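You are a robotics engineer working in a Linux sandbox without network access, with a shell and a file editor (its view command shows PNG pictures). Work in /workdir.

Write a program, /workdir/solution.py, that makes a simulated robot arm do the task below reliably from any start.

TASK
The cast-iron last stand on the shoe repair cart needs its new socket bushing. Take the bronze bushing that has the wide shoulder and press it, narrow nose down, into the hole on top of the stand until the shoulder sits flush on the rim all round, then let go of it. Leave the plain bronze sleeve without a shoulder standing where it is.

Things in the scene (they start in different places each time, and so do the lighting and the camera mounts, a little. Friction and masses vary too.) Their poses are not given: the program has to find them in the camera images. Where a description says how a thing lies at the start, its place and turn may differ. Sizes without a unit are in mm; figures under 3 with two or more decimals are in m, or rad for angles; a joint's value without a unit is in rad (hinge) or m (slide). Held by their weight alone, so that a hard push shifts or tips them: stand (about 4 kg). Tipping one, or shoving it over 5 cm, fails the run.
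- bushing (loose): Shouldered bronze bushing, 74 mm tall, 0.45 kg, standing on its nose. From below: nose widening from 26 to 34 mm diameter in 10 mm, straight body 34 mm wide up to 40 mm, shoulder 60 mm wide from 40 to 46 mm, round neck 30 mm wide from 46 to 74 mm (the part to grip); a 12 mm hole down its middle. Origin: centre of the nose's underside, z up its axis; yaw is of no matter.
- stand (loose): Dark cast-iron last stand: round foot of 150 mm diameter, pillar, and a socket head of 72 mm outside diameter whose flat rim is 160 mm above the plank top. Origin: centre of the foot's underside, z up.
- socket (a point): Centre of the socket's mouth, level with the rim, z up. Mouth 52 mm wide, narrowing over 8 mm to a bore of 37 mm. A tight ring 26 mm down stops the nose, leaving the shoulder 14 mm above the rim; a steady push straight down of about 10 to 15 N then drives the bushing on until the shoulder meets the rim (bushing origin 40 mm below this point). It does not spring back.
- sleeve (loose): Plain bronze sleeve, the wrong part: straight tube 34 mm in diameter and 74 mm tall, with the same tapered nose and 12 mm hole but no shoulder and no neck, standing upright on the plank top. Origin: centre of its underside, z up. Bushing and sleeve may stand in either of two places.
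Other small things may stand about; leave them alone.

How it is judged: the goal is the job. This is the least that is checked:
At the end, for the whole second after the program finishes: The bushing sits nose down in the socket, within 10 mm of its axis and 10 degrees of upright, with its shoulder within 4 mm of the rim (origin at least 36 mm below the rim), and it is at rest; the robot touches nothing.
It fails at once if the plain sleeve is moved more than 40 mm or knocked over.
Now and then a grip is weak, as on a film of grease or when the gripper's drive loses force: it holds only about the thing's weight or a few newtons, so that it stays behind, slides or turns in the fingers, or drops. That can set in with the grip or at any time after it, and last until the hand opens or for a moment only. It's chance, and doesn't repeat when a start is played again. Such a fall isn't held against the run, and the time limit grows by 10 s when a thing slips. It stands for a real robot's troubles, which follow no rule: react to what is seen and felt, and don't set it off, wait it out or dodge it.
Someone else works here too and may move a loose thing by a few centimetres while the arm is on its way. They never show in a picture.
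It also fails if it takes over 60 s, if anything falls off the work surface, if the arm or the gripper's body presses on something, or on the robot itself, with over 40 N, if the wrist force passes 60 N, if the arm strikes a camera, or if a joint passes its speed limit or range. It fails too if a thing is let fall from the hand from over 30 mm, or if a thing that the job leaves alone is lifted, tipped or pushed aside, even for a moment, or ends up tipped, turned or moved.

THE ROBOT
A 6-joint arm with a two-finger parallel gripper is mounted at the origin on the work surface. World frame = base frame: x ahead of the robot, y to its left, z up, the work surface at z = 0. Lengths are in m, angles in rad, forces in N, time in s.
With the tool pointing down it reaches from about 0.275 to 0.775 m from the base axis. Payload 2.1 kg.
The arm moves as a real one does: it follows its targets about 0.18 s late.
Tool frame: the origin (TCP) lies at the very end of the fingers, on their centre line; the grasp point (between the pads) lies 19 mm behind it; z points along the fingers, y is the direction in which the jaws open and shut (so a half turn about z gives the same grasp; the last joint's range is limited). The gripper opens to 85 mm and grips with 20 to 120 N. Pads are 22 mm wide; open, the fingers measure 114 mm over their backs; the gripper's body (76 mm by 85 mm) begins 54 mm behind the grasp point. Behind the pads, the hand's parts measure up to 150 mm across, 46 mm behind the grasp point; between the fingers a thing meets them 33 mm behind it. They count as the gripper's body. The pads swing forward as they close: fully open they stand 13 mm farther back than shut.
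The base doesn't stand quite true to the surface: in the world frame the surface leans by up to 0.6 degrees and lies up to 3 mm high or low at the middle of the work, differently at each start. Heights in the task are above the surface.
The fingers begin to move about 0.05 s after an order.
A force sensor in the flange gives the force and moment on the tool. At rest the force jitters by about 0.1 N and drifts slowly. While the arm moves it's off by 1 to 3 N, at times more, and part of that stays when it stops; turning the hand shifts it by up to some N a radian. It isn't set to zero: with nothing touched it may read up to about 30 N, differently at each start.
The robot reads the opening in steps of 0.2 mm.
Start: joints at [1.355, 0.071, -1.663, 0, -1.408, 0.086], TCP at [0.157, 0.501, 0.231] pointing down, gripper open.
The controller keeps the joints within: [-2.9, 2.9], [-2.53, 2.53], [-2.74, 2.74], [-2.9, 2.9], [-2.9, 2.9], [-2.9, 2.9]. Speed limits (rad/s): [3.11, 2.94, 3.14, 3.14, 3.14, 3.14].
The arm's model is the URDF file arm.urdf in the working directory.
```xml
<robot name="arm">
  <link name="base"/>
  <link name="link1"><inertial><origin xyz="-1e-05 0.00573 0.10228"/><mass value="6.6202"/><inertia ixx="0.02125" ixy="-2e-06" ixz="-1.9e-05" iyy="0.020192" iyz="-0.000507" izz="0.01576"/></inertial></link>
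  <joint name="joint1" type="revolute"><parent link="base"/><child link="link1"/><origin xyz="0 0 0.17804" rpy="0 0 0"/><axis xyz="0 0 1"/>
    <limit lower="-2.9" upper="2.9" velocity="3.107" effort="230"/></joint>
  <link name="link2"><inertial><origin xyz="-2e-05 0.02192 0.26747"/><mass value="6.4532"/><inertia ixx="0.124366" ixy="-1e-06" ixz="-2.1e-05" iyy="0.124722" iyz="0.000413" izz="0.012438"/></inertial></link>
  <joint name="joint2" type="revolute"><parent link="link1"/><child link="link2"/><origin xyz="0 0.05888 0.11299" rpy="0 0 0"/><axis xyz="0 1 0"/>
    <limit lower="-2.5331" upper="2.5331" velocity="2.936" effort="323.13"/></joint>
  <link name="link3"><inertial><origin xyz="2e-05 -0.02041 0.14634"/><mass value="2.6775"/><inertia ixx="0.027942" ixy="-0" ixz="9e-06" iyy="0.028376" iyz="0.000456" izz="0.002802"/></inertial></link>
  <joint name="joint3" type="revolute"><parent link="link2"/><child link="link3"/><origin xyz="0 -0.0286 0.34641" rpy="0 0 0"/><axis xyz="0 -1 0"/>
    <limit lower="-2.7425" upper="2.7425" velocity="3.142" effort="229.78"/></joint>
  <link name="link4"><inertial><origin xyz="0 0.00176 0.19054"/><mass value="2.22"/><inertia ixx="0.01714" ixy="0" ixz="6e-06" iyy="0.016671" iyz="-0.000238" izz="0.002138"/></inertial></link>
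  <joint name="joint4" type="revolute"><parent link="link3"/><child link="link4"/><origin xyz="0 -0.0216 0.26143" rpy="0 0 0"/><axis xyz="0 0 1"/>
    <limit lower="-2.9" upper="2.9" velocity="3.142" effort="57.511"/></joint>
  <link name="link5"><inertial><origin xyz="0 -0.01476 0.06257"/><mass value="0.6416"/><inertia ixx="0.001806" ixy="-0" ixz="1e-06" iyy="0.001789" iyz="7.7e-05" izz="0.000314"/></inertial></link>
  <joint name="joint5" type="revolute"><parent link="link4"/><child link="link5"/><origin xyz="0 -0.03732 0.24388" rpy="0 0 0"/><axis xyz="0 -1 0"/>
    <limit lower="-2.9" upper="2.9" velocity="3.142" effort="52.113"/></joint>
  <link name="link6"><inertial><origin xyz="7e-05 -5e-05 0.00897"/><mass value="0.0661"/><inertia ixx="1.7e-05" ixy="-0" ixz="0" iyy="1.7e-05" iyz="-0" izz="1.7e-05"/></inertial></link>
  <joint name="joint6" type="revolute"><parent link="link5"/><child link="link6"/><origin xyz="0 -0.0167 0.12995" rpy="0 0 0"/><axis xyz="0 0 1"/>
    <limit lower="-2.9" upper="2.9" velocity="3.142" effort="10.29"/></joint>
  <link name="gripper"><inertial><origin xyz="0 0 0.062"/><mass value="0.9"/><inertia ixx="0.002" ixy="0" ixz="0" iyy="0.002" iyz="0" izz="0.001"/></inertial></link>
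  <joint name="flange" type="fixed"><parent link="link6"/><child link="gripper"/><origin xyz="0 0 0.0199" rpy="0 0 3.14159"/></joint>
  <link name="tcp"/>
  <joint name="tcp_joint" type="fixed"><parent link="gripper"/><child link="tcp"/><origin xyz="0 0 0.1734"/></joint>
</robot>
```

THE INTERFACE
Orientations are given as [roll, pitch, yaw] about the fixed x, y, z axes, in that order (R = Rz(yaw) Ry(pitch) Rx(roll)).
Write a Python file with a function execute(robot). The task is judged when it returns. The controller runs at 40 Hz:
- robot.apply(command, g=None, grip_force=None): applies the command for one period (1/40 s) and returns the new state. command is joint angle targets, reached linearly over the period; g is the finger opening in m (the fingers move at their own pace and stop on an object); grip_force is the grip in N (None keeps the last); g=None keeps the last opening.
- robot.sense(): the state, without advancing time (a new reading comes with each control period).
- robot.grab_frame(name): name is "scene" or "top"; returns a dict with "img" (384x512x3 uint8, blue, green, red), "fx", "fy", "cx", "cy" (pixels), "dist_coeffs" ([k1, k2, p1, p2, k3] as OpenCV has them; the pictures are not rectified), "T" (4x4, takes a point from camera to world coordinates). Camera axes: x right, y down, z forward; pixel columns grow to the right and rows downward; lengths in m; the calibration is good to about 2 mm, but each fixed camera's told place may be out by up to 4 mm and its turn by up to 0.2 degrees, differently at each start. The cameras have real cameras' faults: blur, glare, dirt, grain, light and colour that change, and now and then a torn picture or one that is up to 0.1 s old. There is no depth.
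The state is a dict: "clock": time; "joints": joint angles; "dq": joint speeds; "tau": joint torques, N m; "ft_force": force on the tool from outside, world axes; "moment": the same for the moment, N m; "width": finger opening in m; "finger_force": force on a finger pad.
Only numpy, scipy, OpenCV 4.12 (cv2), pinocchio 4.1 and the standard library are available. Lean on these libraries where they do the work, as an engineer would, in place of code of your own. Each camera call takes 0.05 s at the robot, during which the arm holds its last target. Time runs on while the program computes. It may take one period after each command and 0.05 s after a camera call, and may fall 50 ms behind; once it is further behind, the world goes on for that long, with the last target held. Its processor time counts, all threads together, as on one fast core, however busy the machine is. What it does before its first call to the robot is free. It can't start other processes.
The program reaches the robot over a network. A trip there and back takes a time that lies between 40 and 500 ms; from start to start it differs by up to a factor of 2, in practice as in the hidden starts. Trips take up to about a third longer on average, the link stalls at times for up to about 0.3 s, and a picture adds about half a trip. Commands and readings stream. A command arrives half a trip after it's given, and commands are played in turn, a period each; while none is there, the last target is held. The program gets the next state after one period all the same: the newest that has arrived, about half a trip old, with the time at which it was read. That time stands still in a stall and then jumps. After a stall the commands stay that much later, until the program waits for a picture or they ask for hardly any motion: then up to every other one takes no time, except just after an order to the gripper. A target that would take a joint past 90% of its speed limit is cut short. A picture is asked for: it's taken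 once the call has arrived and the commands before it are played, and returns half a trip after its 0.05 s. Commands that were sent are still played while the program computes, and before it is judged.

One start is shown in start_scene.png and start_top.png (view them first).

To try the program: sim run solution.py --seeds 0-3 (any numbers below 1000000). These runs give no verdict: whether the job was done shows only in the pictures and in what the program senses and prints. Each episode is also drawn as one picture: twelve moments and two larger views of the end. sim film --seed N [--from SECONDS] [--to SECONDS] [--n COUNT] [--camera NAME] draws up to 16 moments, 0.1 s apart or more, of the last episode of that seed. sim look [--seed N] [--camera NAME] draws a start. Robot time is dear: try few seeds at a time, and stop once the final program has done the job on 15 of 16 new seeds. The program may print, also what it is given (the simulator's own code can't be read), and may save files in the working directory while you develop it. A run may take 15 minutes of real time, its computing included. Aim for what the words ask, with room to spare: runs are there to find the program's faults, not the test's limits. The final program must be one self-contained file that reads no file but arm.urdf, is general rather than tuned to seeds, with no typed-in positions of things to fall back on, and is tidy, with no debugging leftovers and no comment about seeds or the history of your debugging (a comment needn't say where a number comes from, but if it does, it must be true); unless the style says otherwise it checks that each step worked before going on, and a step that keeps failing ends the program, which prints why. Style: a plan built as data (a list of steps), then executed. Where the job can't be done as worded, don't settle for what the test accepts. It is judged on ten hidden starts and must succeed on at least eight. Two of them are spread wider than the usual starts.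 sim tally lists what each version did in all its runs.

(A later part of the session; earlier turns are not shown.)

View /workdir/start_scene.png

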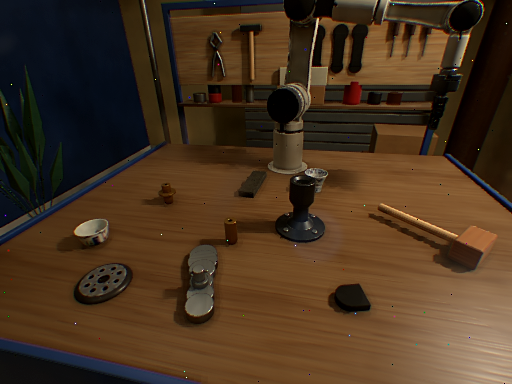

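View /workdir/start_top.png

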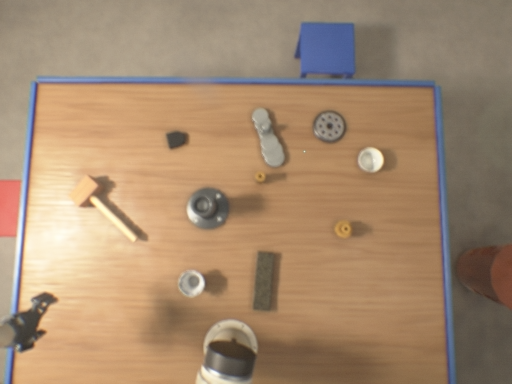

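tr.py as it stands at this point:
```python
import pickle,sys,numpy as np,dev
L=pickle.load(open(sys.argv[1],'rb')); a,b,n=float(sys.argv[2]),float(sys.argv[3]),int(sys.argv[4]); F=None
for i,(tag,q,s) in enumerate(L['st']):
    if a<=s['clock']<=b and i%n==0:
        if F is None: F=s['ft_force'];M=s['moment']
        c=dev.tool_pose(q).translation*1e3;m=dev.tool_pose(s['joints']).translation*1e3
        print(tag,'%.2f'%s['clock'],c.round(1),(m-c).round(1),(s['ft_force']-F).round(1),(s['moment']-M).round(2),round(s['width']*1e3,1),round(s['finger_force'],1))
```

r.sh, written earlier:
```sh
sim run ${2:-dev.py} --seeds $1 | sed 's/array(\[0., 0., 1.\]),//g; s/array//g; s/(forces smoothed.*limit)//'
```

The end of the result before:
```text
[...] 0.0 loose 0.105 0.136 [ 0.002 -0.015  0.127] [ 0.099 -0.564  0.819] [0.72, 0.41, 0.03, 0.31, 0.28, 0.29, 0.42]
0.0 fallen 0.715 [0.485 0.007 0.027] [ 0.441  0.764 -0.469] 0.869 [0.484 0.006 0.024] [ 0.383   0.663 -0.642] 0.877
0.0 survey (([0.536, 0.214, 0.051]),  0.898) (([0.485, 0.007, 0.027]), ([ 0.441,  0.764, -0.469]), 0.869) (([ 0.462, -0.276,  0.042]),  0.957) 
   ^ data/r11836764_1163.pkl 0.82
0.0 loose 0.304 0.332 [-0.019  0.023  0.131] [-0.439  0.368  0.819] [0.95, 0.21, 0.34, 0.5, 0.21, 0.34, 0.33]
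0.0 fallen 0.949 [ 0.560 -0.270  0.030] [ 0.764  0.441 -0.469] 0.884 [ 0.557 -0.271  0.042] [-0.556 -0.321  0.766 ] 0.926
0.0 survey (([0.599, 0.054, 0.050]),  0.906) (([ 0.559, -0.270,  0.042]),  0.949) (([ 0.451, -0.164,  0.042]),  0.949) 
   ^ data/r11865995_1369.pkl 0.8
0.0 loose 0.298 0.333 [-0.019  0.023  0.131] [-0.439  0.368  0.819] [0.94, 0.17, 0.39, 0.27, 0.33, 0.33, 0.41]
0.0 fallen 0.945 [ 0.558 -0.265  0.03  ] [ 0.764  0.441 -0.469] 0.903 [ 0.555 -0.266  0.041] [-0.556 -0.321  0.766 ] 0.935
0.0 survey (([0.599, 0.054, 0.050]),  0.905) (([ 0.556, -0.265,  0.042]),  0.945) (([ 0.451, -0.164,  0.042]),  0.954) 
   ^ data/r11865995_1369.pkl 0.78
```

```bash
cd /workdir; f() { grep -v "confirm s\|fallen\|drawn" | sed 's/{.scene.*//' | sed -E 's/([0-9]\.[0-9]{4})[0-9]+/\1/g'; }; sh r.sh 17 drop.py | f; sh r.sh 21-28 | f | grep -v " grasp "
```

```text
seed 17: ran (31.17 s, 1.55 s of it while the program computed)
  peaks : {'wrist_N': 13.72, 'joint_speed': 0.56}
  printed:
    1.8 survey (([0.5141, 0.1033, 0.049 ]),  0.9032) (([ 0.4375, -0.0476,  0.0418]),  0.9490) (([ 0.5397, -0.3759,  0.0412]),  0.9465) 
    1.9 grasp [ 0.4375 -0.0476  0.0508] [-0. -0. -1.] [-0. -1.  0.] 0.07 [-0.0051 -0.1895 -1.8555  0.     -1.4757 -0.0051]
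    5.1 confirm bushing 0.9044 0.9188 [-0.0001  0.0001  0.    ]
    8.0 weight 5.1616 69.2293
    INJECT drop at [0.4754 0.0257 0.2538]
    10.4 s, aim: the bushing slipped out of the fingers
    16.1 loose 0.7233 0.7884 [0.0092 0.0066 0.1289] [-0.2868  0.4967  0.8192] [0.03, 0.38, 0.36, 0.38, 0.31, 0.35, 0.24]
    16.7 survey (([0.5137, 0.103 , 0.049 ]),  0.8802) (([0.5219, 0.1086, 0.1779]), ([-0.2868,  0.4967,  0.8192]), 0.7884) (([ 0.5386, -0.3769,  0.0408]),  0.9501) 
    16.8 grasp [0.5178 0.1157 0.1881] [ 0.25  -0.433 -0.866] [0.866 0.5   0.   ] 0.07 [ 0.6637  0.0269 -1.791  -0.524  -1.4262 -1.3263]
    19.7 confirm bushing 0.7888 0.8021 [-0.0005  0.0005  0.    ]
    22.5 weight 4.9863 67.1498
    25.8 aim [0.513  0.1017 0.049 ] 0.8401 [0.     0.0019 0.0081] 0.8949 [ 0.1294 -0.2241  0.9659] 0.9275
    29.5 s, press: the bushing does not go down the socket
    29.6 deliver None
    29.6 s, carry: there is no way to turn the bushing upright over the stand
    29.6 deliver None
    29.6 s, carry: there is no way to turn the bushing upright over the stand
    29.7 deliver None
    29.7 s, carry: there is no way to turn the bushing upright over the stand
    29.8 deliver None
    29.8 s, carry: there is no way to turn the bushing upright over the stand
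    Stopped: 'carry' failed 4 times; there is no way to turn the bushing upright over the stand.
    data/r11687734_935.pkl
1 run
seed 21: ran (33.52 s, 4.55 s of it while the program computed)
  peaks : {'wrist_N': 32.8, 'joint_speed': 0.55}
  printed:
    1.6 survey (([0.5477, 0.057 , 0.0511]),  0.9221) (([ 0.5811, -0.1285,  0.0445]),  0.9598) (([ 0.5431, -0.2836,  0.0445]),  0.9555) 
    4.8 confirm bushing 0.9414 0.9432 [-0.0008  0.      0.    ]
    7.4 weight 4.9258 68.9776
    10.9 aim [0.5487 0.0547 0.0511] 0.8757 [0. 0. 0.] 0.169 [ 0.5736 -0.      0.8192] 0.2042
    16.9 seated 0.0369 [-6.3939  2.0165 35.1013] [-0.0003  0.     -0.0494]
    19.4 inspect 0.014 0.1785 [0.    0.    0.127] [0.5475 0.0545 0.0511]
    19.4 s, inspect: the bushing is not seen in the socket
    22.9 loose 0.5856 0.6159 [0.     0.0016 0.1286] [-0.539  -0.1962  0.8192] [-0.05, 0.31, 0.25, 0.33, 0.22, 0.23, 0.46]
    23.4 s, survey: the bushing is not to be seen
    25.1 loose 0.5808 0.6112 [-0.0002  0.0015  0.1324] [-0.1983 -0.1664  0.9659] [-0.02, 0.3, 0.25, 0.33, 0.22, 0.22, 0.46]
    25.6 s, survey: the bushing is not to be seen
    27.3 loose 0.5872 0.6182 [-0.      0.0016  0.1286] [-0.539  -0.1962  0.8192] [-0.02, 0.32, 0.25, 0.33, 0.23, 0.23, 0.45]
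    27.8 survey (([0.5489, 0.0545, 0.0511]),  0.6225) (([ 0.5209, -0.7068,  0.0082]), ([-0.9962,  0.0872,  0.    ]), 0.6090) (([ 0.5425, -0.2838,  0.0432]),  0.9624) 
    27.8 s, approach: there is no free way to the bushing's neck
    29.4 loose 0.5796 0.6107 [0.     0.0016 0.1286] [-0.539  -0.1962  0.8192] [-0.02, 0.31, 0.24, 0.33, 0.22, 0.22, 0.46]
    30.0 s, survey: the bushing is not to be seen
    31.6 loose 0.5851 0.6133 [-0.0002  0.0014  0.1324] [-0.1983 -0.1664  0.9659] [-0.02, 0.31, 0.25, 0.33, 0.22, 0.23, 0.46]
    32.2 s, survey: the bushing is not to be seen
    Stopped: 'survey' failed 4 times; the bushing is not to be seen.
    data/r11638361_715.pkl
seed 22: ran (23.07 s, 0.29 s of it while the program computed)
  peaks : {'wrist_N': 33.62, 'joint_speed': 0.56}
  printed:
    1.9 survey (([0.4308, 0.1183, 0.0487]),  0.8997) (([ 0.5218, -0.1075,  0.0421]),  0.9578) (([ 0.4738, -0.2876,  0.0421]),  0.9558) 
    5.3 confirm bushing 0.923 0.9104 [-0.0026 -0.0015  0.    ]
    8.3 weight 4.6376 69.1607
    11.9 aim [0.4309 0.1156 0.0487] 0.7417 [-0.     -0.0014  0.0035] 0.9213 [-0.2588 -0.      0.9659] 0.9405
    18.7 seated 0.0361 [-5.745  -2.5982 35.0464] [-0.0005  0.     -0.048 ]
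    21.7 inspect 0.002 0.7796 [-0.     -0.0003  0.115 ] [0.4295 0.1155 0.0487]
    The bushing is seated and released.
    data/r11731471_708.pkl
seed 23: stopped at 60.00 s: out of time (60.0 s, 3.91 s of it while the program computed)
  peaks : {'wrist_N': 11.16, 'joint_speed': 0.57}; upsets: ['bushing was moved 27 mm at 4.0 s']
  printed:
    2.2 survey (([0.5956, 0.2172, 0.0503]),  0.8688) (([ 0.5941, -0.2464,  0.0442]),  0.7357) (([ 0.5026, -0.1669,  0.0471]),  0.7764) 
    5.7 confirm bushing 0.4747 0.4652 [ 0.0015  0.011  -0.    ]
    6.9 confirm bushing 0.4747 0.7407 [ 0.0246  0.0137 -0.    ]
    6.9 s, approach: the bushing is not seen where it was
    12.4 loose 0.0504 0.1142 [-0.0123 -0.0103  0.1279] [-0.4394 -0.3687  0.8192] [0.81, 0.35, 0.28, 0.33, 0.35, 0.29, 0.41]
    13.0 survey (([0.5935, 0.2185, 0.0503]),  0.8606) (([ 0.6135, -0.2304,  0.0433]),  0.8184) (([ 0.5039, -0.1654,  0.0475]),  0.8752) 
    15.8 confirm bushing 0.6533 0.4401 [ 0.0013  0.0005 -0.    ]
    16.9 confirm bushing 0.6533 0.4222 [ 0.0013  0.0005 -0.    ]
    16.9 s, approach: the bushing is not seen where it was
    22.5 loose 0.1088 0.1001 [ 0.0056 -0.0047  0.132 ] [ 0.1983 -0.1664  0.9659] [0.71, 0.37, 0.32, 0.27, 0.33, 0.34, 0.22]
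    23.1 survey (([0.5934, 0.2184, 0.0503]),  0.8655) (([ 0.6102, -0.2286,  0.0487]), ([-0.0668, -0.7631, -0.6428]), 0.7505) (([ 0.5003, -0.1659,  0.0509]),  0.7537) 
    26.2 confirm bushing 0.5384 0.5839 [ 0.0044  0.0006 -0.    ]
    28.4 s, take: the fingers shut to 7 mm, which is not the neck
    34.6 loose 0.1167 0.108 [ 0.0056 -0.0047  0.132 ] [ 0.1983 -0.1664  0.9659] [0.75, 0.42, 0.27, 0.32, 0.44, 0.38, 0.24]
    35.2 survey (([0.5934, 0.2185, 0.0503]),  0.8679) (([ 0.5993, -0.2126,  0.0537]), ([0.2717, 0.5826, 0.766 ]), 0.8087) (([ 0.4999, -0.1663,  0.047 ]),  0.7667) 
    38.4 confirm bushing 0.6187 0.5805 [ 0.0069  0.0022 -0.    ]
    39.5 confirm bushing 0.6187 0.5628 [-0.0014  0.0004  0.    ]
    41.7 s, take: the fingers shut to 22 mm, which is not the neck
    48.1 loose 0.049 0.1139 [-0.0123 -0.0103  0.1279] [-0.4394 -0.3687  0.8192] [0.82, 0.34, 0.27, 0.33, 0.36, 0.3, 0.41]
    48.7 survey (([0.5934, 0.2185, 0.0503]),  0.8602) (([ 0.5997, -0.2157,  0.0439]),  0.8213) (([ 0.5033, -0.1657,  0.0442]),  0.8696) 
    51.7 confirm bushing 0.6565 0.5409 [-0.0077  0.0038  0.    ]
    54.6 weight 4.5479 69.1273
    58.8 aim [0.5957 0.2172 0.0503] 0.7953 [-0.0001 -0.0004  0.0024] 0.7532 [-0. -0.  1.] 0.7532
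    data/r11628567_1554.pkl
seed 24: ran (33.75 s, 1.25 s of it while the program computed)
  peaks : {'wrist_N': 32.05, 'joint_speed': 0.55}; upsets: ['bushing was moved 35 mm at 4.2 s']
  printed:
    2.1 survey (([0.4728, 0.1561, 0.0493]),  0.8872) (([ 0.5608, -0.3507,  0.0421]),  0.9543) (([ 0.4923, -0.1721,  0.0419]),  0.9586) 
    5.8 confirm bushing 0.9303 0.8705 [-0.0315 -0.0145  0.    ]
    6.7 confirm bushing 0.9303 0.8953 [-0.0314 -0.0145  0.    ]
    6.7 s, approach: the bushing is not seen where it was
    11.7 loose 0.1577 0.1759 [-0.0123 -0.0103  0.1279] [-0.4394 -0.3687  0.8192] [0.96, 0.37, 0.32, 0.29, 0.33, 0.29, 0.31]
    12.2 survey (([0.4731, 0.156 , 0.0493]),  0.8881) (([ 0.5289, -0.3653,  0.0428]),  0.9598) (([ 0.4922, -0.172 ,  0.0426]),  0.9622) 
    15.0 confirm bushing 0.9282 0.9304 [ 0.0003  0.0001 -0.    ]
    17.8 weight 5.2613 68.3427
    22.1 aim [0.4728 0.1539 0.0493] 0.8538 [-0.     -0.0002 -0.0019] 0.9105 [-0.2588 -0.      0.9659] 0.9251
    29.3 seated 0.0362 [-3.4967 -4.6346 34.1616] [ 0.     -0.0007 -0.0483]
    32.3 inspect 0.0008 0.8876 [-0.     -0.0004  0.1138] [0.4721 0.154  0.0493]
    The bushing is seated and released.
    data/r11689579_950.pkl
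seed 25: ran (24.96 s, 0.38 s of it while the program computed)
  peaks : {'wrist_N': 36.19, 'joint_speed': 0.57}
  printed:
    2.3 survey (([ 0.5611, -0.0761,  0.0494]),  0.9051) (([ 0.3895, -0.2928,  0.042 ]),  0.9512) (([ 0.4735, -0.172 ,  0.0406]),  0.9019) 
    6.2 confirm bushing 0.9223 0.9287 [-0.0019 -0.0012  0.    ]
    9.3 weight 5.2143 69.2177
    13.1 aim [ 0.5583 -0.0781  0.0494] 0.8195 [-0.     -0.0001  0.0046] 0.9579 [-0.  0.  1.] 0.9579
    20.4 seated 0.0374 [-6.0711  3.164  37.5596] [ 0.0032  0.0019 -0.05  ]
    23.5 inspect -0.0012 0.9187 [ 0.0001 -0.0003  0.1118] [ 0.5568 -0.0789  0.0494]
    The bushing is seated and released.
    data/r11695786_744.pkl
seed 26: ran (24.12 s, 0.26 s of it while the program computed)
  peaks : {'wrist_N': 33.48, 'joint_speed': 0.56}
  printed:
    2.1 survey (([0.4331, 0.1062, 0.0482]),  0.9048) (([ 0.487 , -0.1646,  0.0407]),  0.9383) (([ 0.5231, -0.3519,  0.0411]),  0.9352) 
    5.5 confirm bushing 0.8849 0.894 [-0.001  -0.0001  0.    ]
    8.4 weight 4.2606 69.1166
    12.2 aim [0.4319 0.105  0.0482] 0.8278 [-0.     -0.0001  0.0021] 0.9192 [-0.1736 -0.      0.9848] 0.927
    19.7 seated 0.039 [-6.0613 -2.4925 34.7379] [-0.0004 -0.     -0.0509]
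    22.7 inspect -0.0003 0.894 [0.     0.0004 0.1127] [0.4306 0.105  0.0482]
    The bushing is seated and released.
    data/r11691732_728.pkl
seed 27: ran (33.64 s, 1.21 s of it while the program computed)
  peaks : {'wrist_N': 35.08, 'joint_speed': 0.57}; upsets: ['bushing was moved 32 mm at 4.1 s']
  printed:
    2.1 survey (([ 0.6612, -0.026 ,  0.0496]),  0.8683) (([ 0.3688, -0.3183,  0.0419]),  0.9591) (([ 0.5486, -0.1392,  0.042 ]),  0.9158) 
    6.1 confirm bushing 0.9251 0.8631 [-0.0238  0.0157  0.    ]
    7.1 confirm bushing 0.9251 0.8633 [-0.0242  0.0155  0.    ]
    7.1 s, approach: the bushing is not seen where it was
    12.3 loose 0.1978 0.239 [-0.0247 -0.0239  0.1395] [-0.3971 -0.1445  0.9063] [0.95, 0.42, 0.27, 0.38, 0.36, 0.28, 0.38]
    12.8 survey (([ 0.6609, -0.0263,  0.0496]),  0.8548) (([ 0.3432, -0.3006,  0.0424]),  0.9548) (([ 0.5488, -0.1394,  0.0419]),  0.9290) 
    15.7 confirm bushing 0.9184 0.9268 [ 0.0001  0.0003 -0.    ]
    18.6 weight 4.8159 69.2175
    22.7 aim [ 0.659  -0.0286  0.0496] 0.7742 [ 0.0001 -0.0005 -0.0004] 0.9086 [-0.0872  0.      0.9962] 0.9179
    29.2 seated 0.0364 [-5.6245  0.6245 36.2538] [-0.0002  0.     -0.0497]
    32.2 inspect 0.0035 0.8092 [ 0.0001 -0.0006  0.1165] [ 0.6588 -0.0286  0.0496]
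    The bushing is seated and released.
    data/r11729924_934.pkl
seed 28: ran (24.35 s, 0.29 s of it while the program computed)
  peaks : {'wrist_N': 39.22, 'joint_speed': 0.56}
  printed:
    2.2 survey (([0.5411, 0.0824, 0.0496]),  0.9001) (([ 0.6086, -0.1977,  0.043 ]),  0.9498) (([ 0.4854, -0.1391,  0.0426]),  0.9504) 
    5.7 confirm bushing 0.9056 0.8924 [ 0.      0.0001 -0.    ]
    8.6 weight 5.3 69.2386
    12.5 aim [0.5423 0.0812 0.0496] 0.8261 [-0.0001  0.0024  0.0009] 0.8795 [-0.2588 -0.      0.9659] 0.8904
    19.8 seated 0.0388 [-10.9248  -1.7035  38.6992] [-0.0005  0.     -0.0513]
    22.9 inspect 0.0009 0.8563 [ 0.     -0.0001  0.1139] [0.5421 0.0811 0.0496]
    The bushing is seated and released.
    data/r11523767_724.pkl
8 run
```

```bash
cd /workdir; cat > v3.py <<'E'
import cv2,numpy as np,pickle,dev
r=[]
def tile(fs,sl,sc):
    s=fs[-1][3]; V=dev.View(fs[0][1],[f[2] for f in fs],0,dev.robot_balls(s['joints'],s['width']))
    return [cv2.resize(x[sl],(480,360),interpolation=2) for x in (np.uint8(V.merge([f[2] for f in fs]).clip(0,255)),cv2.cvtColor(np.uint8((V.maps['bronze']*sc).clip(0,255)),8))]
for f,k in [('r11638361_715',0),('r11638361_715',1),('r11628567_1554',0),('r11628567_1554',2)]:
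    fr=[x for x in pickle.load(open('data/'+f+'.pkl','rb'))['fr'] if x[0]=='survey'][6*k:6*k+6]
    r.append(np.hstack(tile(fr[:3],np.s_[120:270,140:340],300)+tile(fr[3:],np.s_[130:280,170:370],800)))
fr=pickle.load(open('data/r11687734_935.pkl','rb'))['fr']
r.append(np.hstack(tile([x for x in fr if x[0]=='approach'][-1:],np.s_[110:200,260:380],300)+tile(fr[-3:],np.s_[110:200,260:380],300)))
cv2.imwrite('pics/a.png',np.vstack(r))
E
python3 v3.py; python3 tr.py data/r11687734_935.pkl 26.8 28.8 4
```

View /workdir/pics/a.png

```text
press 26.86 [514.8 102.2 217.3] [-0.1  0.2  0.3] [0. 0. 0.] [0. 0. 0.] 28.4 67.3
press 26.95 [514.8 102.2 217.3] [ 0.2 -0.4  0.1] [ 0.  -0.2 -0.3] [0.02 0.01 0.  ] 28.4 67.3
press 27.03 [514.8 102.2 217.3] [ 0.2 -0.5  0.1] [ 0.1 -0.3 -0.3] [ 0.02  0.01 -0.01] 28.4 67.3
press 27.12 [514.8 102.2 216.6] [ 0.2 -0.4  0.8] [ 0.1 -0.3 -0.5] [ 0.01  0.02 -0.  ] 28.4 67.3
press 27.23 [514.8 102.2 215.1] [ 0.1 -0.2  2.3] [-0.2 -0.5 -0.5] [ 0.01  0.01 -0.01] 28.4 67.3
press 27.34 [514.8 102.2 213.6] [ 0.1 -0.1  3.8] [-0.1 -0.3 -0.5] [ 0.02  0.02 -0.  ] 28.4 67.3
press 27.44 [514.8 102.2 212.2] [ 0.1 -0.   4.8] [ 0.1 -0.3 -0.7] [0.01 0.02 0.  ] 28.4 67.3
press 27.55 [514.8 102.2 211.5] [0.1 0.  4.7] [ 0.1 -0.  -0.1] [ 0.01  0.01 -0.  ] 28.4 67.3
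press 27.61 [514.8 102.2 210.9] [0.1 0.  4.7] [-0.1 -0.3 -0.5] [0.01 0.   0.  ] 28.4 67.3
press 27.72 [514.8 102.2 209.7] [0.1 0.  4.4] [-0.2 -0.  -0.6] [0.02 0.02 0.  ] 28.4 67.3
press 27.85 [514.8 102.2 208.2] [-0.  -0.   4.1] [ 0.1 -0.1 -0.2] [0.02 0.01 0.  ] 28.4 67.3
press 27.95 [514.8 102.2 206.7] [0.  0.  4.6] [ 0.4 -0.3 -0.1] [ 0.03  0.03 -0.  ] 28.4 67.3
press 28.03 [514.8 102.2 205.9] [0.2 0.1 4.6] [1.  0.1 0.9] [ 0.07 -0.23  0.04] 28.4 67.4
press 28.13 [514.8 102.2 204.9] [0.7 0.2 4.7] [2.2 1.2 3.4] [ 0.14 -0.66  0.11] 28.4 67.3
press 28.23 [514.9 102.3 204.1] [1.1 0.3 4.5] [5.  1.9 6.2] [ 0.27 -1.16  0.18] 28.4 67.1
press 28.35 [515.  102.3 203.4] [1.4 0.4 4.3] [5.9 2.8 9.2] [ 0.34 -1.52  0.25] 28.4 67.0
press 28.45 [515.1 102.3 202.7] [1.6 0.5 4.4] [ 7.1  3.5 10.8] [ 0.39 -1.72  0.3 ] 28.4 67.1
press 28.52 [515.2 102.4 202.4] [1.8 0.5 4.4] [ 7.1  3.6 12.9] [ 0.4  -1.78  0.31] 28.4 67.2
press 28.64 [515.2 102.4 202.7] [2.2 0.7 3.2] [8.5 5.  8.7] [ 0.8  -2.15  0.39] 28.2 66.4
press 28.74 [515.2 102.4 203.9] [2.1 0.7 0.7] [8.9 4.  4.4] [ 0.81 -2.04  0.36] 28.2 66.3
```

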